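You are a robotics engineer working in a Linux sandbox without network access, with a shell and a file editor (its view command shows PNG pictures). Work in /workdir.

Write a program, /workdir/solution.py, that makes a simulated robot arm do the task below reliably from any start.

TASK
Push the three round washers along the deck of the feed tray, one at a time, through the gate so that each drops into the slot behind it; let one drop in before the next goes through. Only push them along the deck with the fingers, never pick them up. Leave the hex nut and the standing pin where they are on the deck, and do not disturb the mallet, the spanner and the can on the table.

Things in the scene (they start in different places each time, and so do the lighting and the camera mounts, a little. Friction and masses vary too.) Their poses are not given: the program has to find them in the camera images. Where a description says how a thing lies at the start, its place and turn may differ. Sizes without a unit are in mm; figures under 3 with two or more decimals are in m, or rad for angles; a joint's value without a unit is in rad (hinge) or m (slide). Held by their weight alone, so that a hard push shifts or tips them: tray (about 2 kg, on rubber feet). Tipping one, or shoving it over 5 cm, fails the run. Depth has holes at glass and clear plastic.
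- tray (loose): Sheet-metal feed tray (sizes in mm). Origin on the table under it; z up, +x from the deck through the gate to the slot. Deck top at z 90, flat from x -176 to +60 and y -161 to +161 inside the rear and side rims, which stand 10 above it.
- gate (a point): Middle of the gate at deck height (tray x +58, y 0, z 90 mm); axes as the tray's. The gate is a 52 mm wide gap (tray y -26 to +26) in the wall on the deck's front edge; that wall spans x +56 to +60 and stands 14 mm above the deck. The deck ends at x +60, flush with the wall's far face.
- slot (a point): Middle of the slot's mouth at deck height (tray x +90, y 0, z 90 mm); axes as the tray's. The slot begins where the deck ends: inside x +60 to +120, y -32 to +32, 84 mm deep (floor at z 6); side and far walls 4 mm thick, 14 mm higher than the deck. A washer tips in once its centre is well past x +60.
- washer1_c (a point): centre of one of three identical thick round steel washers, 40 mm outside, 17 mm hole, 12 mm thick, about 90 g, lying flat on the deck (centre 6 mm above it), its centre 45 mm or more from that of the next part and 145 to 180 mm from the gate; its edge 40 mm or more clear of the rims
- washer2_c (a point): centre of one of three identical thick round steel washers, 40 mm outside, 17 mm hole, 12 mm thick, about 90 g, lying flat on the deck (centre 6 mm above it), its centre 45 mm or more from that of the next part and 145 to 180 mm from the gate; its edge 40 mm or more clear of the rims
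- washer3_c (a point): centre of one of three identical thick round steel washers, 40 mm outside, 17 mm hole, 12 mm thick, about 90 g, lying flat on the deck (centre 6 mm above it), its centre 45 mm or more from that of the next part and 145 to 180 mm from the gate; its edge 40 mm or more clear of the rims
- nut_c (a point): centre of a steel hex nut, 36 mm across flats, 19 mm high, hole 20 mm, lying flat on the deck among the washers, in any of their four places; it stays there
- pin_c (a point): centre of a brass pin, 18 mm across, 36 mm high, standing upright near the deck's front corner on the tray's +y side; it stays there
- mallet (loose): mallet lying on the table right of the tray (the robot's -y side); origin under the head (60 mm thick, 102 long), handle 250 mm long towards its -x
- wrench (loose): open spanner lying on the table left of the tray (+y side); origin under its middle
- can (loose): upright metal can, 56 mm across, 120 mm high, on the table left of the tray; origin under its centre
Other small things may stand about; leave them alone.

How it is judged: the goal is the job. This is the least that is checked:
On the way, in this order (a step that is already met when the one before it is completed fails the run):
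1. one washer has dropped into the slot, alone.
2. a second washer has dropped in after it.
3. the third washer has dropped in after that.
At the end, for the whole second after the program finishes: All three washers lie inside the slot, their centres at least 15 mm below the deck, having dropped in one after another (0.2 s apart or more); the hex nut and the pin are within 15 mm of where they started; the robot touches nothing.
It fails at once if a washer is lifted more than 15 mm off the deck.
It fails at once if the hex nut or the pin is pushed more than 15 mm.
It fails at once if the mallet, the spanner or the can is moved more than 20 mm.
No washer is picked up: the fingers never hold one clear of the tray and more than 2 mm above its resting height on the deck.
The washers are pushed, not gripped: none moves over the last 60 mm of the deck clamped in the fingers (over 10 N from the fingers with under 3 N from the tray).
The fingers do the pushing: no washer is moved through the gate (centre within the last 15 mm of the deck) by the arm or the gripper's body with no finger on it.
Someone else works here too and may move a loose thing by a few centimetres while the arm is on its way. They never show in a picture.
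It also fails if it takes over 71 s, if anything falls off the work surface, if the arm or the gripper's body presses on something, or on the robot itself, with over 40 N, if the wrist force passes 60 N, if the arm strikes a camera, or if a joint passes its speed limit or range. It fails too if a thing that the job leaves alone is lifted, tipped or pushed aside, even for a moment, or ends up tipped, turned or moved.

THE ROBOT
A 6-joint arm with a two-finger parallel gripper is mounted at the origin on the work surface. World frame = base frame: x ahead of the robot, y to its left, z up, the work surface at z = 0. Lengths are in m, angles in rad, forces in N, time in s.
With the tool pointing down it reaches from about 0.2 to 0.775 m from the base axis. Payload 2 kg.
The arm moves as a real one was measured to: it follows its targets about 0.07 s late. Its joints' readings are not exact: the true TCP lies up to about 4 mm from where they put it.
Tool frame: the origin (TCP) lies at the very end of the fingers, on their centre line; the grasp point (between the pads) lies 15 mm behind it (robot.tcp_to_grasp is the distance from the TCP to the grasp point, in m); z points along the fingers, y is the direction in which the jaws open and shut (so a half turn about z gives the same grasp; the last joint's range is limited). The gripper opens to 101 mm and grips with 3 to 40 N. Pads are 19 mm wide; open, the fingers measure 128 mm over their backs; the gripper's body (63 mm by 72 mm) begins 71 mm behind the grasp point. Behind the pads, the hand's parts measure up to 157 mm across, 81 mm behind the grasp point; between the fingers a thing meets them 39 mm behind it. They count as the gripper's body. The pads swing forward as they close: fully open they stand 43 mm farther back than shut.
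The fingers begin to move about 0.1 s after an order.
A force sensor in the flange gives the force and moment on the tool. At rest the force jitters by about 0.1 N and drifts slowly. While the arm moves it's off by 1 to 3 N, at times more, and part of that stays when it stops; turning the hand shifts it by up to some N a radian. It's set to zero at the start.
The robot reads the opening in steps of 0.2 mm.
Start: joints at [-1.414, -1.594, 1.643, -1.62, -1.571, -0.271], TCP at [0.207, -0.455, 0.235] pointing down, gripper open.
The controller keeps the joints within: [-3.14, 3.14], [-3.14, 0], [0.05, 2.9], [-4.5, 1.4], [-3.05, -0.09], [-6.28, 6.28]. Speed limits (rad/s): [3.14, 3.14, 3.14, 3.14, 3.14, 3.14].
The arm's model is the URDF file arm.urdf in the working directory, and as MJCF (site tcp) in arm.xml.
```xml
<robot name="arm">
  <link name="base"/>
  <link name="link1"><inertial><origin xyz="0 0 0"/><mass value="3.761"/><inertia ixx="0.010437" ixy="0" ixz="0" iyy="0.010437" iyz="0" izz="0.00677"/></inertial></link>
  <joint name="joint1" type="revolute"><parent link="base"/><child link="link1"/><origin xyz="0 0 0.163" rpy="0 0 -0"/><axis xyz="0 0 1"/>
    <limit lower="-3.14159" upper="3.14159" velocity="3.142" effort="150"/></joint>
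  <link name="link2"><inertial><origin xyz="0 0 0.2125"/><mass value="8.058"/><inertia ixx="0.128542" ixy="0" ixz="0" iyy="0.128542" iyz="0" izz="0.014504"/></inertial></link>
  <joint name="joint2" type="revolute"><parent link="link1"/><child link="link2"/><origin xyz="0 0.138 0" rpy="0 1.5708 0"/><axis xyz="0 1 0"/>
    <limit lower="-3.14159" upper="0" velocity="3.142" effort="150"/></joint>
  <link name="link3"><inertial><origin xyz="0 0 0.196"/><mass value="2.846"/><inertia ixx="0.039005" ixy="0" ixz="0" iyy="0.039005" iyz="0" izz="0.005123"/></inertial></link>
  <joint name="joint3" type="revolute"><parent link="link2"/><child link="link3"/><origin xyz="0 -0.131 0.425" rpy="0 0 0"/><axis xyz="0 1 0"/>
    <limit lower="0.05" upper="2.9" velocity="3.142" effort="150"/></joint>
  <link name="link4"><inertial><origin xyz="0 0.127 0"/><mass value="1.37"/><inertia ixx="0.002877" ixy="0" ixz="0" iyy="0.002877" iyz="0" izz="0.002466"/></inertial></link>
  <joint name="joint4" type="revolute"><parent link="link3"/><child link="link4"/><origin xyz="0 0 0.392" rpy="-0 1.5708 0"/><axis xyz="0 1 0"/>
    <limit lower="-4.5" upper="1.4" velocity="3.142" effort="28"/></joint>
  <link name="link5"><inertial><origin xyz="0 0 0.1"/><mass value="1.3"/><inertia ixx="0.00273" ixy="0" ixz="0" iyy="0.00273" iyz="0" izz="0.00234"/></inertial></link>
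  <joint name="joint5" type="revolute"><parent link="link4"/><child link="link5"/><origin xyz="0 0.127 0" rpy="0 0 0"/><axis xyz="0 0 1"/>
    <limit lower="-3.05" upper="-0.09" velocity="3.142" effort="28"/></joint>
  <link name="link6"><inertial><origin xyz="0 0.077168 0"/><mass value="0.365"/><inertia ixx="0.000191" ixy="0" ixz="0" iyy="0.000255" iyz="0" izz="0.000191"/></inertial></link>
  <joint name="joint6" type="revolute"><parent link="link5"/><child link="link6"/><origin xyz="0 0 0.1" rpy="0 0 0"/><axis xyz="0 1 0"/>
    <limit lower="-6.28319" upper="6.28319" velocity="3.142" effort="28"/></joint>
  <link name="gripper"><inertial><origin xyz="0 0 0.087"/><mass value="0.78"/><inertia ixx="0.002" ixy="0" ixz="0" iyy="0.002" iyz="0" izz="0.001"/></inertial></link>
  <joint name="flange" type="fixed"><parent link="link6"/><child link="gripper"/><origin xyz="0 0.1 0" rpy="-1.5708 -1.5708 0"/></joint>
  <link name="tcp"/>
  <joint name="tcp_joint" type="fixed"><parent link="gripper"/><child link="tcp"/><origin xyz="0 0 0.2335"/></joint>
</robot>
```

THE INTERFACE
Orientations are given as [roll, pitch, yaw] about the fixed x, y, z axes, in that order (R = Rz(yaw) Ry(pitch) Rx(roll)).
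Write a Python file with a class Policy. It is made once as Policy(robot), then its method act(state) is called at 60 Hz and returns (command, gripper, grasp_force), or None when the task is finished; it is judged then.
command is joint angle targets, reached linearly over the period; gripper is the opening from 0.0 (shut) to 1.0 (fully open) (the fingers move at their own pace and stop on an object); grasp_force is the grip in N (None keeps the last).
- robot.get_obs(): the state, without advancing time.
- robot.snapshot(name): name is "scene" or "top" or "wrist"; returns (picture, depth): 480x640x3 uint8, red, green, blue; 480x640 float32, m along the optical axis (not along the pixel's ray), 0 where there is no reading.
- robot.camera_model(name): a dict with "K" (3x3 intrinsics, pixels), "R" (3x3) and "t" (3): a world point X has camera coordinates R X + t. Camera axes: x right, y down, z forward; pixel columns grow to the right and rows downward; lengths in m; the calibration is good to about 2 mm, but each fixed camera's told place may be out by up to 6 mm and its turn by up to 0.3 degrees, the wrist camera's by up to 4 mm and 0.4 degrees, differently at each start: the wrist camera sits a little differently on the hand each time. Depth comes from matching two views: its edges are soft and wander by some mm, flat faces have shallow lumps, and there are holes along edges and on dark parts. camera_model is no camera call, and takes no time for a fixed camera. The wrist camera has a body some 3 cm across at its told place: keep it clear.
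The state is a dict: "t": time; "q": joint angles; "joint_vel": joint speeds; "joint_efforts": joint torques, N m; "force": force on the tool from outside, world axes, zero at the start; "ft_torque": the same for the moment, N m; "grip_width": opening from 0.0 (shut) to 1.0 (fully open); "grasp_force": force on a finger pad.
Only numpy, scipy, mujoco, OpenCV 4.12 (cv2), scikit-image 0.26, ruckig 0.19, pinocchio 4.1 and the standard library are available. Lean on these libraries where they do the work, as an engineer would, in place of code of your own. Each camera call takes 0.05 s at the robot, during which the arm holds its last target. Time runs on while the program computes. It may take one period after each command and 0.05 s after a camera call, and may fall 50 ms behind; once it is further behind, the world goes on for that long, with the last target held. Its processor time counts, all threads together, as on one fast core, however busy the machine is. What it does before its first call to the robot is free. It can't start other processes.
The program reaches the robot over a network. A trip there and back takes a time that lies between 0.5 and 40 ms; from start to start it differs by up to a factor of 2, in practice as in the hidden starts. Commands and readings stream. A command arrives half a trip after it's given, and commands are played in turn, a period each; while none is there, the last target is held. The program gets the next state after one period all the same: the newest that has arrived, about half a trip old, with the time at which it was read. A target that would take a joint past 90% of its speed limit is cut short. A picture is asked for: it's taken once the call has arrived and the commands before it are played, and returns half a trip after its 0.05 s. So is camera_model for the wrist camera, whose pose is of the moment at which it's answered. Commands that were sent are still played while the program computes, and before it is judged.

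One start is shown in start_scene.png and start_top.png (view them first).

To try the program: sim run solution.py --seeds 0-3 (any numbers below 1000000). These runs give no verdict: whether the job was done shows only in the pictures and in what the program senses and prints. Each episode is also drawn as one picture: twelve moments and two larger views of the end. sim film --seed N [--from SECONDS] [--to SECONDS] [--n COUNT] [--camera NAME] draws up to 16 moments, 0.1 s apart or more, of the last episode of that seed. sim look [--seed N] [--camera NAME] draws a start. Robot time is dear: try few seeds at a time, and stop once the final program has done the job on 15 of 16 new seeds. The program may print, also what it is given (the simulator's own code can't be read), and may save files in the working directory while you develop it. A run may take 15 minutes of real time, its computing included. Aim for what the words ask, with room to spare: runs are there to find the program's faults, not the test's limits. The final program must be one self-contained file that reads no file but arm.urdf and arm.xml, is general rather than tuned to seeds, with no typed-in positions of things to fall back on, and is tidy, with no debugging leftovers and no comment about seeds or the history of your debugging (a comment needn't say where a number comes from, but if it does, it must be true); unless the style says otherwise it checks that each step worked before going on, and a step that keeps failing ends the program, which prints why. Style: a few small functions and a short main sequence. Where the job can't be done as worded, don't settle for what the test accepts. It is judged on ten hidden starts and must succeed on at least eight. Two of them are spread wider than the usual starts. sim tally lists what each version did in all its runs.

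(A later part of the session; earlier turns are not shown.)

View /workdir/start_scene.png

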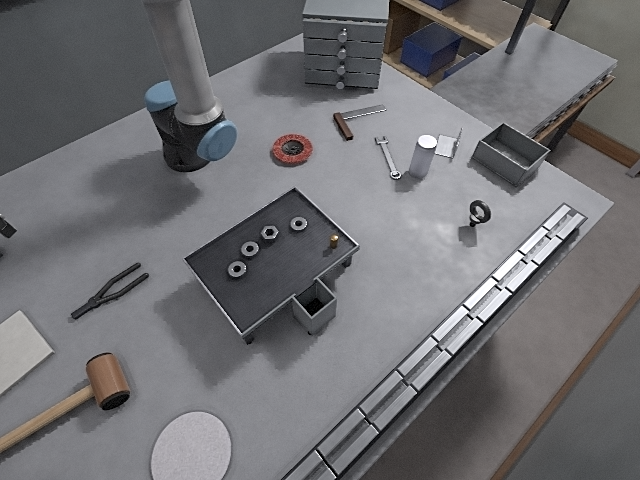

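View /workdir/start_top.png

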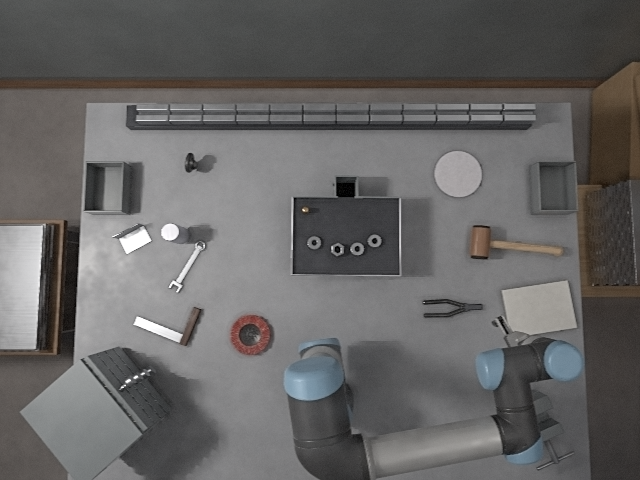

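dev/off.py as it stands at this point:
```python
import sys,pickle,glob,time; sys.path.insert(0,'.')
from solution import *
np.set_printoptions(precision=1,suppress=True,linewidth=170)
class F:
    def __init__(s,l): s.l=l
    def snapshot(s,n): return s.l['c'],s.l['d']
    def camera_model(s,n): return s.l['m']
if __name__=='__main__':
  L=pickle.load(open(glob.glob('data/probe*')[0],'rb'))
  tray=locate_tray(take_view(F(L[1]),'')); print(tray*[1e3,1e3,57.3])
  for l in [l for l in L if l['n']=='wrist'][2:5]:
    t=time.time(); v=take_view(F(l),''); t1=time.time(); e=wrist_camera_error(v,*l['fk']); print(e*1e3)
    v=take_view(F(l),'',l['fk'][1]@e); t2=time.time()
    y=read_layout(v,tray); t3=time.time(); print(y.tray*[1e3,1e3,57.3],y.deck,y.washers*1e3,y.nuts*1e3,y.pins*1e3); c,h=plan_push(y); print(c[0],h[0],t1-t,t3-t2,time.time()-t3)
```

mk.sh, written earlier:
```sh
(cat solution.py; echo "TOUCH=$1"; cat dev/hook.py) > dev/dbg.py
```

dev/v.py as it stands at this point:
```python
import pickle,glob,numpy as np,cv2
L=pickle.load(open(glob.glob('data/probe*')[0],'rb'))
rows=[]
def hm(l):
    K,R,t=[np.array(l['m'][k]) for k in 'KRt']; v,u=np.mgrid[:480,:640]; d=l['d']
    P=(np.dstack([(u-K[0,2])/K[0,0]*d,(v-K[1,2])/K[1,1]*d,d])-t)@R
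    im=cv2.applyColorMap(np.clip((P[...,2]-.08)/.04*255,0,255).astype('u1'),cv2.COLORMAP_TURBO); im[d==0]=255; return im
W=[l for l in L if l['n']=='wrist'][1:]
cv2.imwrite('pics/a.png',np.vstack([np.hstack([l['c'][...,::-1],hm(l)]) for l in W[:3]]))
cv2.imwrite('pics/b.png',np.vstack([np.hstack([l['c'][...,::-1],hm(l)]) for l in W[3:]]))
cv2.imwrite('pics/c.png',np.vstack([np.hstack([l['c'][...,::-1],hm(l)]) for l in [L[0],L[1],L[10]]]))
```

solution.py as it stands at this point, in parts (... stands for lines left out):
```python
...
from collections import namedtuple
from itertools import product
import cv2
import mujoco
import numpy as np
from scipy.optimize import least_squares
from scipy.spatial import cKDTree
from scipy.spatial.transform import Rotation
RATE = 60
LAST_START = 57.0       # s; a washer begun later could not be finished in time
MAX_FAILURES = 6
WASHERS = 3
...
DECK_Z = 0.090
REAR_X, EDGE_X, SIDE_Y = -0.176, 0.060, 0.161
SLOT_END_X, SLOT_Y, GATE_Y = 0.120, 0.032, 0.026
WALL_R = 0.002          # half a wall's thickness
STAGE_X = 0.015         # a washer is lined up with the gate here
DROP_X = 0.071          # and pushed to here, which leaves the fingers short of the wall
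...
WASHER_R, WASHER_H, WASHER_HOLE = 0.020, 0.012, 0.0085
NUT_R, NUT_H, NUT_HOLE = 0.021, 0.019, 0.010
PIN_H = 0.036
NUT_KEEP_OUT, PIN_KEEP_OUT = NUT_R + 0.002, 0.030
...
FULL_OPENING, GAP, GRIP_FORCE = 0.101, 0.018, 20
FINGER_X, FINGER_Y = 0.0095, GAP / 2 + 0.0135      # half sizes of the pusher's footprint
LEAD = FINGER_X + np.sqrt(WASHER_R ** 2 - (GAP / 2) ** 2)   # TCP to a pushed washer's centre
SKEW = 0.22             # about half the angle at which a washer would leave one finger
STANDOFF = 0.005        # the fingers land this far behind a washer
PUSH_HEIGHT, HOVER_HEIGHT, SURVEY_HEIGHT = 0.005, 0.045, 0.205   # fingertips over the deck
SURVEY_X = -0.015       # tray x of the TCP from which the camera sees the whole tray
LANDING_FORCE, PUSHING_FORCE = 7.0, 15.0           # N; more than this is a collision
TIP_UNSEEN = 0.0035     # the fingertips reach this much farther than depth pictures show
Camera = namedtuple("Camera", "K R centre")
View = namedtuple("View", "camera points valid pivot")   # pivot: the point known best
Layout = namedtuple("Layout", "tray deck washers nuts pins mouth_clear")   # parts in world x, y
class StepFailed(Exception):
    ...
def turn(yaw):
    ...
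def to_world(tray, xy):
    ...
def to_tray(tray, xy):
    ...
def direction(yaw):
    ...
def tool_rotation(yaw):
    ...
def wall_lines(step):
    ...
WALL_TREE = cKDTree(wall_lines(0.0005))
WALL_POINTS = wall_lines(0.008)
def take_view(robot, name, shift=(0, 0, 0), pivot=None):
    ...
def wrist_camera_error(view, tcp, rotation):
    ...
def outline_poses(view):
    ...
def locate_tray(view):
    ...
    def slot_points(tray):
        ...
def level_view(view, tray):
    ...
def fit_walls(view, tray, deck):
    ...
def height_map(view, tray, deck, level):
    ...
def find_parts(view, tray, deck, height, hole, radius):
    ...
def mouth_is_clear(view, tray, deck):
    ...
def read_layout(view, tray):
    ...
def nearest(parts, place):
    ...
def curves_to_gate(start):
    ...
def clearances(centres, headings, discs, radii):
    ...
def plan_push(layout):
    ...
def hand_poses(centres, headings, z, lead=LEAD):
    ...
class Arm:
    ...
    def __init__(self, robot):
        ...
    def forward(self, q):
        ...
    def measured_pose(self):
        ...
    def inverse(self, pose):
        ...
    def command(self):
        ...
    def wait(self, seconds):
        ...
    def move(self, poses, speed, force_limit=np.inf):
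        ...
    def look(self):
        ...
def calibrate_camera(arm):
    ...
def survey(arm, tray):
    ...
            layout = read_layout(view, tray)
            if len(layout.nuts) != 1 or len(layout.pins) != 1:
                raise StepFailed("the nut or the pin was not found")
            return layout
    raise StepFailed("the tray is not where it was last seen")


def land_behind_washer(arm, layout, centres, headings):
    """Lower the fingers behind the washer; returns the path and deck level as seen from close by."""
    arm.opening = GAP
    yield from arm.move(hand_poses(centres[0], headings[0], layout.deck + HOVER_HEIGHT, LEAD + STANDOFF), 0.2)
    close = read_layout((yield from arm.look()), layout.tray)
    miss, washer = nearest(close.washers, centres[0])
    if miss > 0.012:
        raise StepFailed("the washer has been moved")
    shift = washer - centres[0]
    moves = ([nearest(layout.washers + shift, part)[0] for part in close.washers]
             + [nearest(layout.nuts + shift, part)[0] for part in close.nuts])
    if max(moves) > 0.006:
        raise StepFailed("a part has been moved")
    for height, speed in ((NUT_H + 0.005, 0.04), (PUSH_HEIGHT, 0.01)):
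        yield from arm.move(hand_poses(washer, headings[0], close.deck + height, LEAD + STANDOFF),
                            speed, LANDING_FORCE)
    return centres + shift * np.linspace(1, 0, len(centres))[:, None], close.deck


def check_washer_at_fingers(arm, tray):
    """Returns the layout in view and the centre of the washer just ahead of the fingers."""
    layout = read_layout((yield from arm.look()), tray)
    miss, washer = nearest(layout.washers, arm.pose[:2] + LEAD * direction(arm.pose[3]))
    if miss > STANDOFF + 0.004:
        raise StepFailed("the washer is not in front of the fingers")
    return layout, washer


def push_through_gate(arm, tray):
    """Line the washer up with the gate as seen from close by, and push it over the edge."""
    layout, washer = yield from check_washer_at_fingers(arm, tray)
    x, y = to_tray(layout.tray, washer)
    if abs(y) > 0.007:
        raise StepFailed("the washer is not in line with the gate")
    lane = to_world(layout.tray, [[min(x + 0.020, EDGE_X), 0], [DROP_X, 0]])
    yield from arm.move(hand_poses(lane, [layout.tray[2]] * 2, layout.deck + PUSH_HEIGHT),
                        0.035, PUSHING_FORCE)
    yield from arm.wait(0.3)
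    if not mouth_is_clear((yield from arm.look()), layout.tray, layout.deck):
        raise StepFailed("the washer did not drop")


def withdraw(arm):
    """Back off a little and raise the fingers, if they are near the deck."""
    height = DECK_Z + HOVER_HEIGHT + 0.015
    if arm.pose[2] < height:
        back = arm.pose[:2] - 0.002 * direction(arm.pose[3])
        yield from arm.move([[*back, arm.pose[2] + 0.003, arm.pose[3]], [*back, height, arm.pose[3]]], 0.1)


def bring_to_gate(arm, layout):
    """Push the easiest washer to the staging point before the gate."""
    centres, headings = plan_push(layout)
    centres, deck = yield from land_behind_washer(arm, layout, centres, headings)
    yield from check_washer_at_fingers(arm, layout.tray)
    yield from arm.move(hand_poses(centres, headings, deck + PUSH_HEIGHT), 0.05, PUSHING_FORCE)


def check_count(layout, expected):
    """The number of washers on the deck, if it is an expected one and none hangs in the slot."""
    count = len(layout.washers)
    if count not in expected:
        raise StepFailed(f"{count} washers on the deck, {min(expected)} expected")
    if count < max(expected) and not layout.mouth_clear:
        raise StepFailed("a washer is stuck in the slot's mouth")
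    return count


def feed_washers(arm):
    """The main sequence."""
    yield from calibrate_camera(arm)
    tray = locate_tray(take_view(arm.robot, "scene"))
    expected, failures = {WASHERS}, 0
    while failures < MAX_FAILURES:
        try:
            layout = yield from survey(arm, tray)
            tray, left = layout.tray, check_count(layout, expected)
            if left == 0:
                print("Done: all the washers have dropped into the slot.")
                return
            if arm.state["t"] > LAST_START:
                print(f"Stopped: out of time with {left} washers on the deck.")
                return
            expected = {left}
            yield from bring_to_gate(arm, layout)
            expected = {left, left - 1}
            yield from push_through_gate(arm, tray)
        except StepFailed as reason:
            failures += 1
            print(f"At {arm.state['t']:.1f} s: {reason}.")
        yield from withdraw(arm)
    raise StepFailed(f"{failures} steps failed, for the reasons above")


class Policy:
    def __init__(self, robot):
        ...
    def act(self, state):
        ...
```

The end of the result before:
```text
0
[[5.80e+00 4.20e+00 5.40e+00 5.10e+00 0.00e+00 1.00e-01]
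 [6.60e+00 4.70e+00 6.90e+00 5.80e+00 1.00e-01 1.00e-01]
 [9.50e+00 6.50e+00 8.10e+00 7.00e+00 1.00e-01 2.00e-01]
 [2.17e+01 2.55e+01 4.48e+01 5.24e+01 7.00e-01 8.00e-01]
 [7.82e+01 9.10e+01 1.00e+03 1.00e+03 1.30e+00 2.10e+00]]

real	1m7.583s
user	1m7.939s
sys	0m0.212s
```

```bash
cd /workdir; sh dev/mk.sh 0; cat >> dev/dbg.py <<'E'
_cg=curves_to_gate
def curves_to_gate(s): return (c for c in _cg(s) if c[2]!=0)
_lt=locate_tray
def locate_tray(v): return _lt(v)+[-.035,.03,.12]
_sv=survey;_n=[0,0]
def survey(arm,tray):
    l=yield from _sv(arm,tray); _n[0]+=1
    if _n[0]==1: d=np.array([.025,-.015]); l=l._replace(tray=l.tray+[*d,0],washers=l.washers+d,nuts=l.nuts+d,pins=l.pins+d)
    return l
_pg=push_through_gate
def push_through_gate(arm,tray):
    _n[1]+=1
    if _n[1]==2: raise StepFailed('injected')
    yield from _pg(arm,tray)
E
sim run dev/dbg.py --seeds 6-7
```

```text
seed 6: ran (50.98 s, 1.84 s of it while the program computed)
  peaks (forces smoothed over 0.04 s; joint_speed as a share of its limit): {'wrist_N': 1.89, 'joint_speed': 0.49}
  printed:
    cam err [-2.4 -1.8  2.4]
    cam err [-2.2 -1.7  2.4]
    cam err [-2.4 -1.7  2.9]
    5.2 tray [582.  -86.8   8.2] deck 92.2 W [-71. -82.] [-99.8 -38. ] [-105.2   33. ] N [-72.2  89.8] P [ 22.2 124.2] 
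    At 6.6 s: the washer has been moved.
    8.8 tray [581.8 -86.8   8.3] deck 92.0 W [-71.  -82.8] [-99.5 -38.5] [-104.6   33.1] N [-72.5  90.5] P [ 21.2 123.4] 
    13.2 tray [584.4 -89.4   8.2] deck 91.5 W [-73.9 -80.9] [-107.7   34. ] [-101.3  -36.1] N [-76.   91.7] P rel [32.5 -0.3]
    16.2 tray [583.3 -86.8   8.2] deck 92.3 W [-71. -82.] [13.9 -0.9] N [-72.9  90.1] P [ 21. 120.] [-7. 15.] [ -6.7 -14.6] rel [27.7 -1.2]
    20.2 tray [582.1 -86.5   8.1] deck 92.1 W [-71. -83.] [-99.8 -39. ] N [-73.2  90.2] P [ 21.6 123.8] 
    24.5 tray [585.2 -87.    8.3] deck 91.8 W [-101.7  -39. ] [-74.  -83.3] N P rel [32.4 -0.2]
    At 27.2 s: injected.
    28.7 tray [582.1 -86.9   8.1] deck 92.1 W [-71.1 -82.4] [14.5  1.5] N [-72.8  90.2] P [ 21.  124.5] 
    32.7 tray [583.5 -87.1   8.2] deck 92.3 W [-71.1 -81.9] [14.   1.5] N [-73.2  91.2] P [ 21.9 123.4] rel [32.6 -0.5]
    33.5 tray [583.4 -86.9   8.2] deck 92.4 W [-71.1 -82.1] [19. -1.] N [-73.  90.] P [ 21.  120.7] rel [28.1 -1.2]
    37.3 tray [582.  -86.4   8.2] deck 92.0 W [-71.8 -82.5] N [-73.1  90.6] P [ 20.9 123.1] 
    41.8 tray [585.6 -86.7   7.4] deck 92.1 W [-71.9 -84.9] N P rel [32.6 -0.5]
    45.1 tray [583.3 -86.9   8.2] deck 92.3 W [14.1  1.3] N [-73.3  90.1] P [ 20.7 120.7] rel [27.7  0.7]
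    49.1 tray [582.2 -86.8   8.1] deck 92.0 W N [-72.5  90.5] P [ 21. 124.] 
    Done: all the washers have dropped into the slot.
    log 2164601
seed 7: ran (51.71 s, 1.5 s of it while the program computed)
  peaks (forces smoothed over 0.04 s; joint_speed as a share of its limit): {'wrist_N': 1.89, 'joint_speed': 0.51}
  printed:
    cam err [-1.9 -0.1  0.9]
    cam err [-2.1  0.2  1.5]
    cam err [-2.   0.4  1.5]
    5.5 tray [567.5 104.7 -13.1] deck 91.4 W [-68.   93.2] [-77.9 -84.4] [-107.8   31.5] N [-99.7 -33.9] P [ 19.  113.5] 
    At 6.8 s: the washer has been moved.
    9.0 tray [568.  104.2 -13. ] deck 91.3 W [-68.9  93.3] [-78.  -84.2] [-107.4   31.6] N [-100.3  -33.1] P [ 19.  114.5] 
    13.2 tray [569.5 101.3 -13.1] deck 90.8 W [-80.9 -81.9] [-71.1  94.3] [-110.    33.5] N [-102.9  -30.9] P [-136.5   19.5] [-135.3   50.2] rel [32.6  0.1]
    16.2 tray [569.4 104.1 -13.1] deck 91.4 W [-77.9 -83.9] [-68.1  92.9] [14.1 -0.3] N P [ 18.4 113. ] [ -7. -15.] [-7.3 15.5] rel [27.8 -0.1]
    20.2 tray [568.  104.3 -13. ] deck 91.4 W [-68.5  93.5] [-78.2 -84. ] N [-99.4 -33.5] P [ 19.  113.7] 
    24.7 tray [569.2 102.3 -12.2] deck 91.4 W [-69.1  95.1] N [-102.4  -28.2] P [ 16.9 115.1] [-75. 125.] rel [33.1  0.5]
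    At 28.0 s: injected.
    29.5 tray [567.8 104.1 -12.9] deck 91.5 W [-78.2 -83. ] [14.3 -0.2] N [-100.7  -32.7] P [ 19.  114.5] 
    33.5 tray [569.4 103.9 -13.1] deck 91.4 W [-77.7 -83.9] [13.8 -0.5] N P [ 18.  113.5] [-13.6 -11.1] [-9.  19.8] rel [32.7 -0.2]
    34.2 tray [569.4 104.  -13. ] deck 91.4 W [-77.5 -83.5] [18. -0.] N P [ 18.5 113. ] [-3.3 15.2] [ -2.6 -15.4] rel [27.7  0.2]
    38.0 tray [567.8 104.2 -13. ] deck 91.5 W [-78.  -83.2] N [-100.4  -33.5] P [ 19.2 113.8] 
    42.5 tray [571.1 103.8 -13.9] deck 90.7 W [-79.  -86.3] N [-101.7  -36. ] P [-107.2  -95.8] [ -84.2 -116. ] rel [32.9  0. ]
    46.2 tray [569.3 104.1 -13. ] deck 91.4 W [14.  -0.5] N P [ 18.6 113.4] [-7.  15.5] [ -6.4 -15.6] rel [27.8 -0.3]
    50.2 tray [567.9 104.2 -12.9] deck 91.4 W N [-100.  -33.] P [ 18.8 114.2] 
    Done: all the washers have dropped into the slot.
    log 2164606
seed 6 drawn, picture: /workdir/pics/film_9_6.png
seed 7 drawn, picture: /workdir/pics/film_9_7.png
2 run
```

```bash
cd /workdir; python3 - <<'E'
s=open('solution.py').read()
def rep(a,b):
    global s
    assert s.count(a)==1,a
    s=s.replace(a,b)
i=s.index("def land_behind"); j=s.index("def check_washer")
s=s[:i]+'''def check_unmoved(arm, layout, place):
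    """Check from close by that the parts lie as surveyed; returns the deck level and the washer at a place."""
    close = read_layout((yield from arm.look()), layout.tray)
    miss, washer = nearest(close.washers, place)
    if miss > 0.012:
        raise StepFailed("the washer has been moved")
    shift = washer - place
    moves = ([nearest(layout.washers + shift, part)[0] for part in close.washers]
             + [nearest(layout.nuts + shift, part)[0] for part in close.nuts])
    if max(moves) > 0.006:
        raise StepFailed("a part has been moved")
    return close.deck, washer


def bring_to_gate(arm, layout):
    """Lower the fingers behind the easiest washer and push it to the staging point."""
    centres, headings = plan_push(layout)
    arm.opening = GAP
    yield from arm.move(hand_poses(centres[0], headings[0], layout.deck + HOVER_HEIGHT, LEAD + STANDOFF), 0.2)
    deck, washer = yield from check_unmoved(arm, layout, centres[0])
    for height, speed in ((NUT_H + 0.005, 0.04), (PUSH_HEIGHT, 0.01)):
        yield from arm.move(hand_poses(washer, headings[0], deck + height, LEAD + STANDOFF), speed, LANDING_FORCE)
    deck, washer = yield from check_unmoved(arm, layout, centres[0])
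    centres = centres + (washer - centres[0]) * np.linspace(1, 0, len(centres))[:, None]
    yield from arm.move(hand_poses(centres, headings, deck + PUSH_HEIGHT), 0.05, PUSHING_FORCE)


'''+s[s.index("def push_through_gate"):]
rep('''    layout, washer = yield from check_washer_at_fingers(arm, tray)
''','''    layout = read_layout((yield from arm.look()), tray)
    miss, washer = nearest(layout.washers, arm.pose[:2] + LEAD * direction(arm.pose[3]))
    if miss > 0.006:
        raise StepFailed("the washer has slipped from the fingers")
''')
i=s.rindex("def bring_to_gate"); j=s.index("def check_count"); s=s[:i]+s[j:]
rep('''def feed_washers''','''def report(first, last):
    nut, pin = 1000 * np.linalg.norm(to_tray(first.tray, np.r_[first.nuts, first.pins])
                                     - to_tray(last.tray, np.r_[last.nuts, last.pins]), axis=1)
    print(f"Done: all the washers have dropped into the slot. "
          f"The nut is {nut:.1f} mm and the pin {pin:.1f} mm from where they were first seen.")


def feed_washers''')
rep('''                print("Done: all the washers have dropped into the slot.")
''','''                report(first, layout)
''')
rep("expected, failures = {WASHERS}, 0","first, expected, failures = None, {WASHERS}, 0")
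rep("            tray, left = layout.tray, check_count(layout, expected)\n","            first, tray = first or layout, layout.tray\n            left = check_count(layout, expected)\n")
open('solution.py','w').write(s)
E
sed -n '18,58p;255,460p' solution.py; sim run solution.py --seeds 100-105
```

```text
RATE = 60
LAST_START = 57.0       # s; a washer begun later could not be finished in time
MAX_FAILURES = 6
WASHERS = 3

# Tray, in its own frame
DECK_Z = 0.090
REAR_X, EDGE_X, SIDE_Y = -0.176, 0.060, 0.161
SLOT_END_X, SLOT_Y, GATE_Y = 0.120, 0.032, 0.026
WALL_R = 0.002          # half a wall's thickness
STAGE_X = 0.015         # a washer is lined up with the gate here
DROP_X = 0.071          # and pushed to here, which leaves the fingers short of the wall

# Parts
WASHER_R, WASHER_H, WASHER_HOLE = 0.020, 0.012, 0.0085
NUT_R, NUT_H, NUT_HOLE = 0.021, 0.019, 0.010
PIN_H = 0.036
NUT_KEEP_OUT, PIN_KEEP_OUT = NUT_R + 0.002, 0.030

# Hand
FULL_OPENING, GAP, GRIP_FORCE = 0.101, 0.018, 20
FINGER_X, FINGER_Y = 0.0095, GAP / 2 + 0.0135      # half sizes of the pusher's footprint
LEAD = FINGER_X + np.sqrt(WASHER_R ** 2 - (GAP / 2) ** 2)   # TCP to a pushed washer's centre
SKEW = 0.22             # about half the angle at which a washer would leave one finger
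STANDOFF = 0.005        # the fingers land this far behind a washer
PUSH_HEIGHT, HOVER_HEIGHT, SURVEY_HEIGHT = 0.005, 0.045, 0.205   # fingertips over the deck
SURVEY_X = -0.015       # tray x of the TCP from which the camera sees the whole tray
LANDING_FORCE, PUSHING_FORCE = 7.0, 15.0           # N; more than this is a collision
TIP_UNSEEN = 0.0035     # the fingertips reach this much farther than depth pictures show

Camera = namedtuple("Camera", "K R centre")
View = namedtuple("View", "camera points valid pivot")   # pivot: the point known best
Layout = namedtuple("Layout", "tray deck washers nuts pins mouth_clear")   # parts in world x, y


class StepFailed(Exception):
    """A step's check did not pass."""


# ---------------------------------------------------------------- geometry



def nearest(parts, place):
    """Distance to the part nearest to a place, and that part."""
    distances = np.linalg.norm(parts - place, axis=1)
    return (distances.min(), parts[distances.argmin()]) if len(parts) else (np.inf, None)


# ---------------------------------------------------------------- planning

def curves_to_gate(start):
    """Candidate paths from a washer to the staging point, in the tray frame: centres, hand yaws.

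    The hand may start a little askew to the path, so that the fingers trail clear of a neighbour.
    """
    end = np.array([max(STAGE_X, start[0] + 0.005), 0])
    length = np.linalg.norm(end - start)
    bearing = np.arctan2(*(end - start)[::-1])
    u = np.linspace(0, 1, 41)[:, None]
    for swerve, handle in product(np.radians(np.arange(-72, 73, 6)), (0.25, 0.5)):
        a = start + direction(bearing + swerve) * handle * length
        b = end - [0.3 * length, 0]
        centres = (1 - u) ** 3 * start + 3 * u * (1 - u) * ((1 - u) * a + u * b) + u ** 3 * end
        tangent = (1 - u) ** 2 * (a - start) + 2 * u * (1 - u) * (b - a) + u ** 2 * (end - b)
        headings = np.unwrap(np.arctan2(tangent[:, 1], tangent[:, 0]))
        for skew in (0, -SKEW, SKEW):
            yield centres, headings + skew * (1 - u[:, 0] ** 2), skew


def clearances(centres, headings, discs, radii):
    """Least gap to any disc along a path, for the fingers (landing included) and the washer."""
    offsets = discs[None] - centres[:, None]
    c, s = np.cos(headings)[:, None], np.sin(headings)[:, None]
    along = offsets[..., 0] * c + offsets[..., 1] * s
    across = offsets[..., 1] * c - offsets[..., 0] * s
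    slack = np.zeros_like(c)
    slack[0] = STANDOFF / 2
    fingers = np.hypot(np.maximum(np.abs(along + LEAD + slack) - FINGER_X - slack, 0),
                       np.maximum(np.abs(across) - FINGER_Y, 0))
    return (fingers - radii).min(), (np.hypot(along, across) - WASHER_R - radii).min()


def plan_push(layout):
    """The washer and path with room on all sides and the least turning, in the world frame."""
    washers = to_tray(layout.tray, layout.washers)
    best_cost, best = np.inf, None
    in_gate = np.flatnonzero(np.linalg.norm(washers - [EDGE_X, 0], axis=1) < 2 * WASHER_R)
    for i in in_gate if len(in_gate) else range(len(washers)):
        groups = [(np.delete(washers, i, 0), WASHER_R), (WALL_POINTS, WALL_R),
                  (to_tray(layout.tray, layout.nuts), NUT_KEEP_OUT),
                  (to_tray(layout.tray, layout.pins), PIN_KEEP_OUT)]
        discs = np.vstack([places for places, _ in groups])
        radii = np.concatenate([np.full(len(places), radius) for places, radius in groups])
        for centres, headings, skew in curves_to_gate(washers[i]):
            gaps = np.array(clearances(centres[::2], headings[::2], discs, radii))
            crowding = np.sum((np.maximum(0.010 - gaps, 0) / 0.004) ** 2)
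            cost = crowding + np.abs(np.diff(headings)).sum() + 2 * abs(skew)
            if gaps[0] > 0 and gaps[1] > -0.002 and cost < best_cost:
                best_cost, best = cost, (centres, headings)
    if best is None:
        raise StepFailed("no washer has a free path to the gate")
    return to_world(layout.tray, best[0]), best[1] + layout.tray[2]


def hand_poses(centres, headings, z, lead=LEAD):
    """Hand poses that hold a washer at the given centres."""
    centres, headings = np.atleast_2d(centres), np.atleast_1d(headings)
    return np.c_[centres - lead * direction(headings), np.full(len(centres), z), headings]


# ---------------------------------------------------------------- motion

class Arm:
    """Cartesian moves, as generators of joint and gripper commands."""

    def __init__(self, robot):
        self.robot = robot
        self.model = mujoco.MjModel.from_xml_path("arm.xml")
        self.data = mujoco.MjData(self.model)
        self.state = robot.get_obs()
        self.q = np.array(self.state["q"], float)
        self.pose = self.measured_pose()
        self.opening = FULL_OPENING
        self.camera_error = np.zeros(3)

    def forward(self, q):
        self.data.qpos[:] = q
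        mujoco.mj_kinematics(self.model, self.data)
        site = self.data.site("tcp")
        return site.xpos.copy(), site.xmat.reshape(3, 3).copy()

    def measured_pose(self):
        position, rotation = self.forward(self.state["q"])
        return np.r_[position, np.arctan2(rotation[1, 0], rotation[0, 0])]

    def inverse(self, pose):
        q, goal, jacobian = self.q.copy(), tool_rotation(pose[3]), np.zeros((6, 6))
        for _ in range(10):
            position, rotation = self.forward(q)
            error = np.r_[pose[:3] - position, Rotation.from_matrix(goal @ rotation.T).as_rotvec()]
            if np.abs(error).max() < 1e-5 and q[2] > 0.2:
                return q
            mujoco.mj_comPos(self.model, self.data)
            mujoco.mj_jacSite(self.model, self.data, jacobian[:3], jacobian[3:], self.model.site("tcp").id)
            q += np.linalg.solve(jacobian, error)
        raise StepFailed("a pose is out of reach")

    def command(self):
        return self.q, self.opening / FULL_OPENING, GRIP_FORCE

    def wait(self, seconds):
        for _ in range(round(seconds * RATE)):
            yield self.command()

    def move(self, poses, speed, force_limit=np.inf):
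        """Follow a line of poses smoothly at a mean speed, stopping if the force passes the limit."""
        poses = np.vstack([self.pose, poses])
        steps = np.linalg.norm(np.diff(poses, axis=0) * [1, 1, 1, min(0.25, speed)], axis=1)
        travel = np.r_[0, np.cumsum(steps + 1e-9)]
        seconds = max(travel[-1] / speed, np.sqrt(travel[-1] / 0.25), 0.2)
        rest_force = np.array(self.state["force"])
        for u in np.linspace(0, 1, int(seconds * RATE) + 1)[1:]:
            s = travel[-1] * (u - np.sin(2 * np.pi * u) / (2 * np.pi))
            pose = np.array([np.interp(s, travel, column) for column in poses.T])
            self.q, self.pose = self.inverse(pose), pose
            yield self.command()
            if np.linalg.norm(self.state["force"] - rest_force) > force_limit:
                self.q, self.pose = np.array(self.state["q"], float), self.measured_pose()
                raise StepFailed("the fingers ran into something")

    def look(self):
        """Let the arm and the fingers come to rest, then take a wrist view."""
        yield from self.wait(0.2)
        for _ in range(2 * RATE):
            jaws_off = abs(self.state["grip_width"] * FULL_OPENING - self.opening)
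            if np.abs(self.state["joint_vel"]).max() < 0.01 and jaws_off < 0.001:
                break
            yield self.command()
        return take_view(self.robot, "wrist", tool_rotation(self.pose[3]) @ self.camera_error, self.pose[:3])


# ---------------------------------------------------------------- steps

def calibrate_camera(arm):
    arm.opening = GAP
    errors = []
    for _ in range(3):
        view = yield from arm.look()
        errors.append(wrist_camera_error(view, *arm.forward(arm.state["q"])))
    arm.camera_error = np.median(errors, axis=0)


def survey(arm, tray):
    """Look at the whole tray from above, following it if it has been moved."""
    arm.opening = FULL_OPENING
    for _ in range(3):
        place = to_world(tray, [SURVEY_X, 0])
        place *= min(1, 0.74 / np.linalg.norm(place))
        yield from arm.move([*place, DECK_Z + SURVEY_HEIGHT, tray[2]], 0.25)
        view = yield from arm.look()
        seen = max(outline_poses(view), key=lambda pose: np.cos(pose[2] - tray[2]))
        moved, tray = np.linalg.norm(seen[:2] - tray[:2]), seen
        if moved < 0.02:
            layout = read_layout(view, tray)
            if len(layout.nuts) != 1 or len(layout.pins) != 1:
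                raise StepFailed("the nut or the pin was not found")
            return layout
    raise StepFailed("the tray is not where it was last seen")


def check_unmoved(arm, layout, place):
    """Check from close by that the parts lie as surveyed; returns the deck level and the washer at a place."""
    close = read_layout((yield from arm.look()), layout.tray)
    miss, washer = nearest(close.washers, place)
    if miss > 0.012:
        raise StepFailed("the washer has been moved")
    shift = washer - place
    moves = ([nearest(layout.washers + shift, part)[0] for part in close.washers]
             + [nearest(layout.nuts + shift, part)[0] for part in close.nuts])
    if max(moves) > 0.006:
        raise StepFailed("a part has been moved")
    return close.deck, washer


def bring_to_gate(arm, layout):
    """Lower the fingers behind the easiest washer and push it to the staging point."""
    centres, headings = plan_push(layout)
    arm.opening = GAP
    yield from arm.move(hand_poses(centres[0], headings[0], layout.deck + HOVER_HEIGHT, LEAD + STANDOFF), 0.2)
    deck, washer = yield from check_unmoved(arm, layout, centres[0])
    for height, speed in ((NUT_H + 0.005, 0.04), (PUSH_HEIGHT, 0.01)):
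        yield from arm.move(hand_poses(washer, headings[0], deck + height, LEAD + STANDOFF), speed, LANDING_FORCE)
    deck, washer = yield from check_unmoved(arm, layout, centres[0])
    centres = centres + (washer - centres[0]) * np.linspace(1, 0, len(centres))[:, None]
    yield from arm.move(hand_poses(centres, headings, deck + PUSH_HEIGHT), 0.05, PUSHING_FORCE)


def push_through_gate(arm, tray):
    """Line the washer up with the gate as seen from close by, and push it over the edge."""
    layout = read_layout((yield from arm.look()), tray)
    miss, washer = nearest(layout.washers, arm.pose[:2] + LEAD * direction(arm.pose[3]))
    if miss > 0.006:
        raise StepFailed("the washer has slipped from the fingers")
    x, y = to_tray(layout.tray, washer)
    if abs(y) > 0.007:
        raise StepFailed("the washer is not in line with the gate")
seed 100: ran (41.72 s, 1.28 s of it while the program computed)
  peaks (forces smoothed over 0.04 s; joint_speed as a share of its limit): {'wrist_N': 1.8, 'joint_speed': 0.54}
  printed:
    Done: all the washers have dropped into the slot. The nut is 0.5 mm and the pin 0.5 mm from where they were first seen.
seed 101: ran (40.48 s, 1.21 s of it while the program computed)
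  peaks (forces smoothed over 0.04 s; joint_speed as a share of its limit): {'wrist_N': 1.79, 'joint_speed': 0.54}
  printed:
    Done: all the washers have dropped into the slot. The nut is 0.2 mm and the pin 0.6 mm from where they were first seen.
seed 102: ran (42.23 s, 1.47 s of it while the program computed)
  peaks (forces smoothed over 0.04 s; joint_speed as a share of its limit): {'wrist_N': 1.8, 'joint_speed': 0.53}
  printed:
    Done: all the washers have dropped into the slot. The nut is 0.5 mm and the pin 0.9 mm from where they were first seen.
seed 103: ran (41.1 s, 1.23 s of it while the program computed)
  peaks (forces smoothed over 0.04 s; joint_speed as a share of its limit): {'wrist_N': 1.79, 'joint_speed': 0.46}
  printed:
    Done: all the washers have dropped into the slot. The nut is 0.8 mm and the pin 1.5 mm from where they were first seen.
seed 104: ran (41.78 s, 0.97 s of it while the program computed)
  peaks (forces smoothed over 0.04 s; joint_speed as a share of its limit): {'wrist_N': 1.8, 'joint_speed': 0.51}
  printed:
    Done: all the washers have dropped into the slot. The nut is 0.5 mm and the pin 0.7 mm from where they were first seen.
seed 105: ran (41.81 s, 0.99 s of it while the program computed)
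  peaks (forces smoothed over 0.04 s; joint_speed as a share of its limit): {'wrist_N': 1.8, 'joint_speed': 0.54}
  printed:
    Done: all the washers have dropped into the slot. The nut is 0.9 mm and the pin 0.4 mm from where they were first seen.
seed 100 drawn, picture: /workdir/pics/film_15_100.png
seed 101 drawn, picture: /workdir/pics/film_15_101.png
seed 102 drawn, picture: /workdir/pics/film_15_102.png
seed 103 drawn, picture: /workdir/pics/film_15_103.png
seed 104 drawn, picture: /workdir/pics/film_15_104.png
seed 105 drawn, picture: /workdir/pics/film_15_105.png
6 run
```

```bash
cd /workdir; cat > dev/m2.py <<'E'
import sys; sys.path.insert(0,'dev')
from off import *
for f in sorted(glob.glob('data/run*')):
    L=pickle.load(open(f,'rb')); o=[]
    for l in L:
        if 'tray' not in l: continue
        y=read_layout(take_view(F(l),'',tool_rotation(l['pose'][3])@l['err'],l['pose'][:3]),l['prior'])
        if l['pose'][2]>.2: S=y; continue
        if to_tray(S.tray,l['pose'][:2])[0]>-30: continue
        p=nearest(S.washers,l['pose'][:2]+.033*direction(l['pose'][3]))[1]; miss,w=nearest(y.washers,p); sh=w-p
        o.append((miss,max([nearest(S.washers+sh,q)[0] for q in y.washers]+[nearest(S.nuts+sh,q)[0] for q in y.nuts])))
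    print(f,(np.array(o)*1e3).T)
E
python3 dev/m2.py
```

View /workdir/pics/film_15_103.png

```text
data/run2158375.pkl []
data/run2158383.pkl []
data/run2161166.pkl []
data/run2161167.pkl []
data/run2161169.pkl []
data/run2164601.pkl []
data/run2164606.pkl []
```

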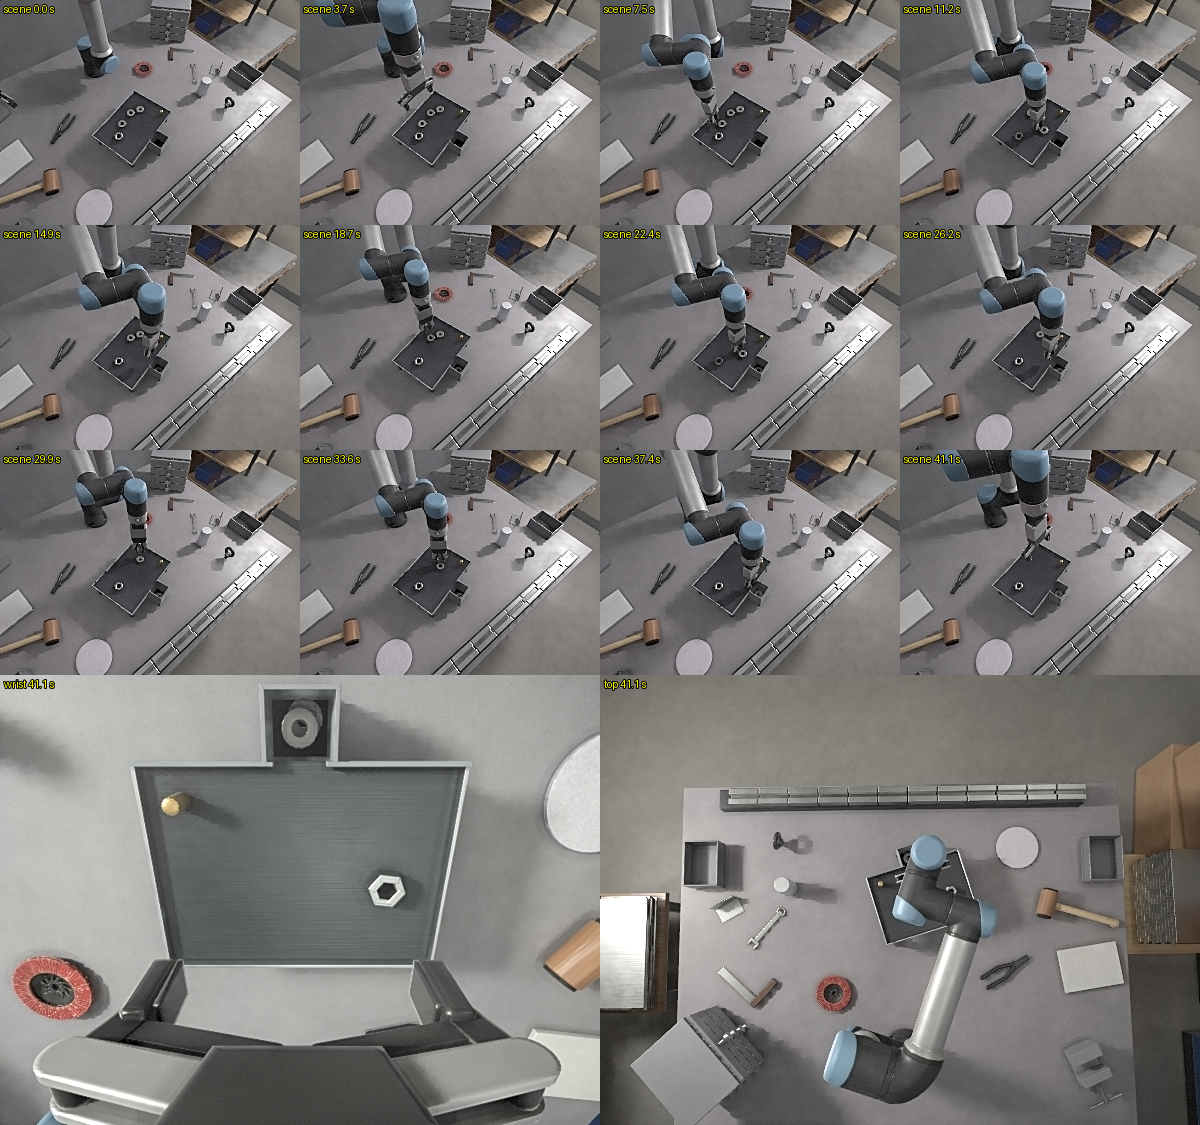

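```bash
cd /workdir; sed -i 's/>-30:/>-.03:/' dev/m2.py; python3 dev/m2.py
```

```text
data/run2158375.pkl [[2.1 2.3 1.6 1.9 2.3 2.3]
 [1.5 2.3 1.1 1.  0.  0. ]]
data/run2158383.pkl [[0.9 1.6 1.6 1.8 1.5 1.4]
 [0.7 0.9 1.  1.4 0.  0. ]]
data/run2161166.pkl [[1.8 1.9 1.8 1.5 2.5 2.5]
 [1.  1.6 0.  0.  1.6 1.4]]
data/run2161167.pkl [[2.6 2.9 2.4 2.4 1.5 1.4]
 [1.  1.6 0.  0.  0.8 0.5]]
data/run2161169.pkl [[2.3 2.7 1.2 1.4 1.7 2.2]
 [1.3 2.1 1.9 1.7 0.  0. ]]
data/run2164601.pkl [[1.5 1.8 2.1 1.6 1.8 2.6 3.1]
 [1.9 0.9 1.9 1.4 0.9 0.  0. ]]
data/run2164606.pkl [[1.7 1.  0.7 1.4 1.1 2.  1.7]
 [1.8 1.  1.  1.6 3.2 1.8 1. ]]
```

```bash
cd /workdir; sim run solution.py --seeds 106-115; sim tally; python3 - <<'E'
import cv2,glob,numpy as np
ims=[]
for s in range(100,116):
    im=cv2.imread(sorted(glob.glob(f'pics/film_*_{s}.png'))[-1])[675:975,110:490].copy(); cv2.putText(im,str(s),(5,20),0,.7,(0,255,255),2); ims.append(im)
cv2.imwrite('pics/a.png',np.vstack([np.hstack(ims[i:i+4]) for i in range(0,16,4)]))
E
```

View /workdir/pics/a.png

```text
seed 106: ran (41.52 s, 1.21 s of it while the program computed)
  peaks (forces smoothed over 0.04 s; joint_speed as a share of its limit): {'wrist_N': 1.8, 'joint_speed': 0.55}
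  printed:
    Done: all the washers have dropped into the slot. The nut is 0.7 mm and the pin 0.7 mm from where they were first seen.
seed 107: ran (42.11 s, 1.21 s of it while the program computed)
  peaks (forces smoothed over 0.04 s; joint_speed as a share of its limit): {'wrist_N': 1.79, 'joint_speed': 0.54}
  printed:
    Done: all the washers have dropped into the slot. The nut is 1.4 mm and the pin 0.9 mm from where they were first seen.
seed 108: ran (40.53 s, 1.38 s of it while the program computed)
  peaks (forces smoothed over 0.04 s; joint_speed as a share of its limit): {'wrist_N': 1.79, 'joint_speed': 0.51}
  printed:
    Done: all the washers have dropped into the slot. The nut is 1.0 mm and the pin 0.4 mm from where they were first seen.
seed 109: ran (40.96 s, 1.0 s of it while the program computed)
  peaks (forces smoothed over 0.04 s; joint_speed as a share of its limit): {'wrist_N': 1.79, 'joint_speed': 0.54}
  printed:
    Done: all the washers have dropped into the slot. The nut is 0.8 mm and the pin 1.3 mm from where they were first seen.
seed 110: ran (41.77 s, 1.22 s of it while the program computed)
  peaks (forces smoothed over 0.04 s; joint_speed as a share of its limit): {'wrist_N': 1.79, 'joint_speed': 0.53}
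  printed:
    Done: all the washers have dropped into the slot. The nut is 0.8 mm and the pin 1.5 mm from where they were first seen.
seed 111: ran (41.82 s, 1.33 s of it while the program computed)
  peaks (forces smoothed over 0.04 s; joint_speed as a share of its limit): {'wrist_N': 1.79, 'joint_speed': 0.54}
  printed:
    Done: all the washers have dropped into the slot. The nut is 1.0 mm and the pin 1.5 mm from where they were first seen.
seed 112: ran (40.88 s, 1.42 s of it while the program computed)
  peaks (forces smoothed over 0.04 s; joint_speed as a share of its limit): {'wrist_N': 1.79, 'joint_speed': 0.54}
  printed:
    Done: all the washers have dropped into the slot. The nut is 1.0 mm and the pin 0.9 mm from where they were first seen.
seed 113: ran (41.51 s, 1.25 s of it while the program computed)
  peaks (forces smoothed over 0.04 s; joint_speed as a share of its limit): {'wrist_N': 1.79, 'joint_speed': 0.55}
  printed:
    Done: all the washers have dropped into the slot. The nut is 1.9 mm and the pin 0.3 mm from where they were first seen.
seed 114: ran (41.43 s, 1.08 s of it while the program computed)
  peaks (forces smoothed over 0.04 s; joint_speed as a share of its limit): {'wrist_N': 1.79, 'joint_speed': 0.54}
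  printed:
    Done: all the washers have dropped into the slot. The nut is 0.9 mm and the pin 0.2 mm from where they were first seen.
seed 115: ran (42.24 s, 1.48 s of it while the program computed)
  peaks (forces smoothed over 0.04 s; joint_speed as a share of its limit): {'wrist_N': 1.79, 'joint_speed': 0.52}
  printed:
    Done: all the washers have dropped into the slot. The nut is 1.0 mm and the pin 0.3 mm from where they were first seen.
seed 106 drawn, picture: /workdir/pics/film_25_106.png
seed 107 drawn, picture: /workdir/pics/film_25_107.png
seed 108 drawn, picture: /workdir/pics/film_25_108.png
seed 109 drawn, picture: /workdir/pics/film_25_109.png
seed 110 drawn, picture: /workdir/pics/film_25_110.png
seed 111 drawn, picture: /workdir/pics/film_25_111.png
seed 112 drawn, picture: /workdir/pics/film_25_112.png
seed 113 drawn, picture: /workdir/pics/film_25_113.png
seed 114 drawn, picture: /workdir/pics/film_25_114.png
seed 115 drawn, picture: /workdir/pics/film_25_115.png
10 run
version 1, dev/probe.py: 1 runs, on seeds 1; peak wrist force 1 N, highest fall 0 mm, largest shift of a thing to be left alone 0 mm
version 2, dev/dbg.py: 2 runs, on seeds 0-1; peak wrist force 10 N, highest fall 46 mm, largest shift of a thing to be left alone 0 mm
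version 3, dev/dbg.py: 4 runs, on seeds 2-5; peak wrist force 11 N, highest fall 46 mm, largest shift of a thing to be left alone 0 mm
version 4, dev/dbg.py: 2 runs, on seeds 6-7; peak wrist force 2 N, highest fall 46 mm, largest shift of a thing to be left alone 0 mm
version 5, solution.py as it stands: 16 runs, on seeds 100-115; peak wrist force 2 N, highest fall 49 mm, largest shift of a thing to be left alone 0 mm
```

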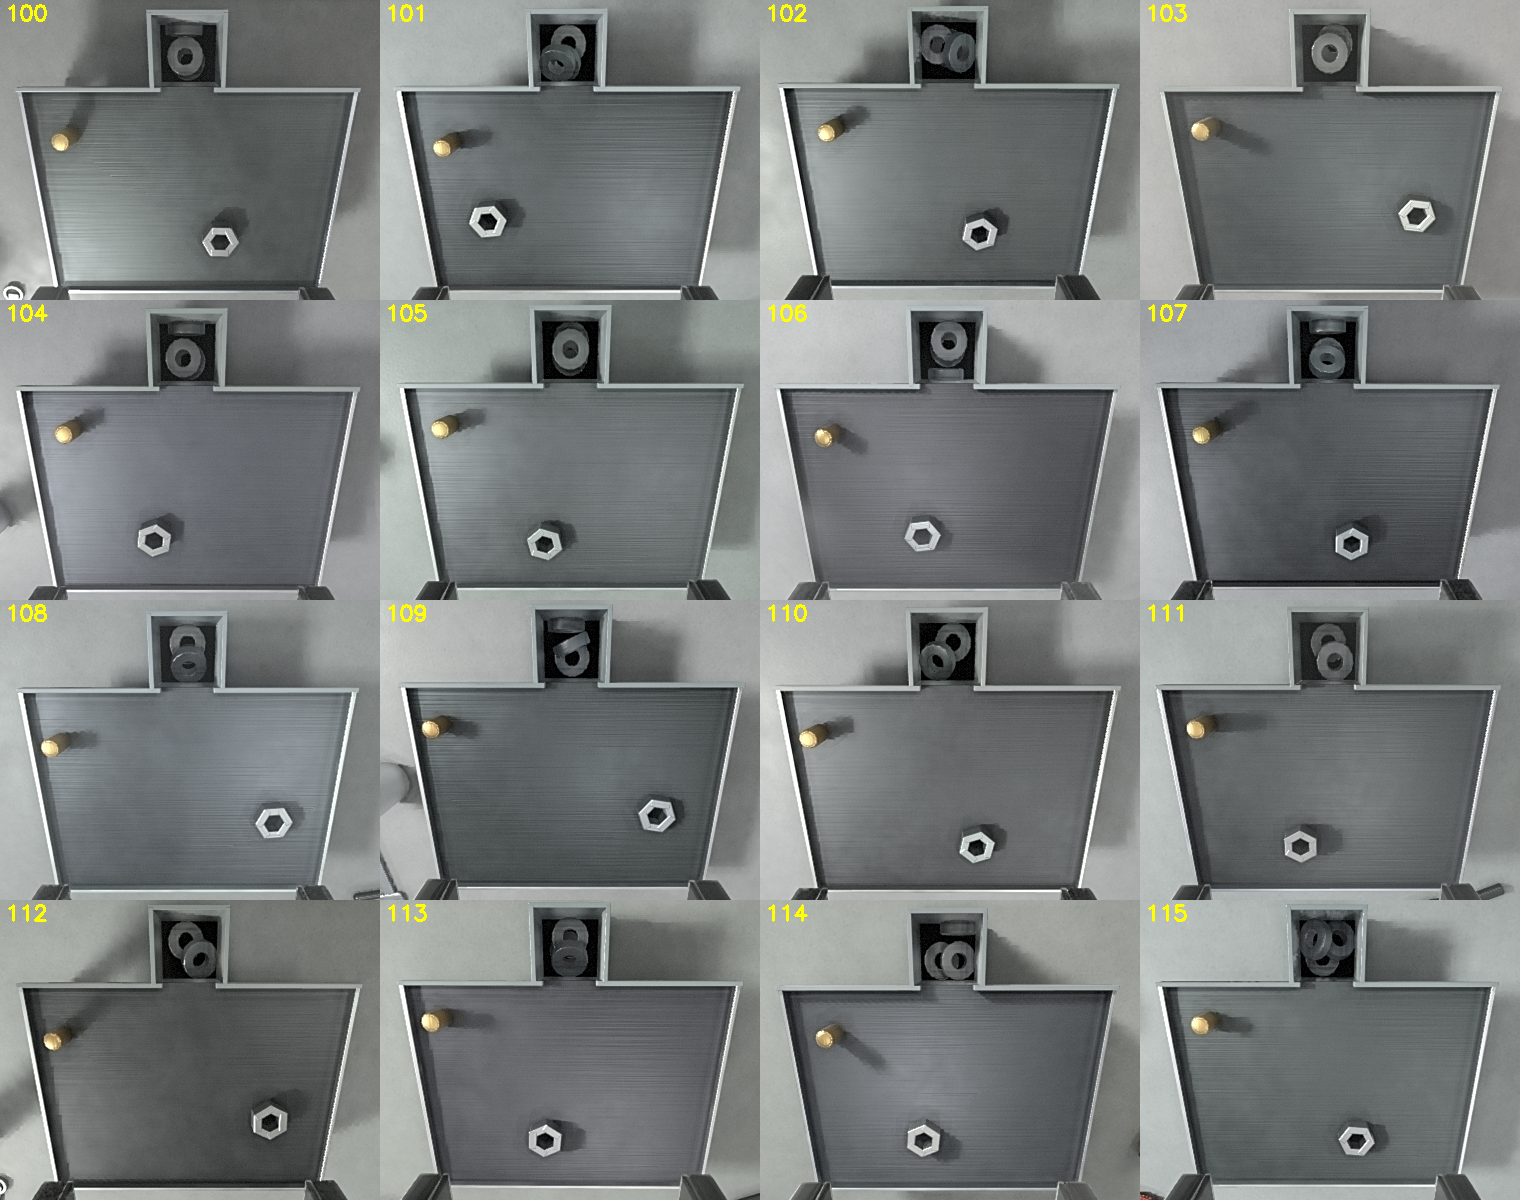

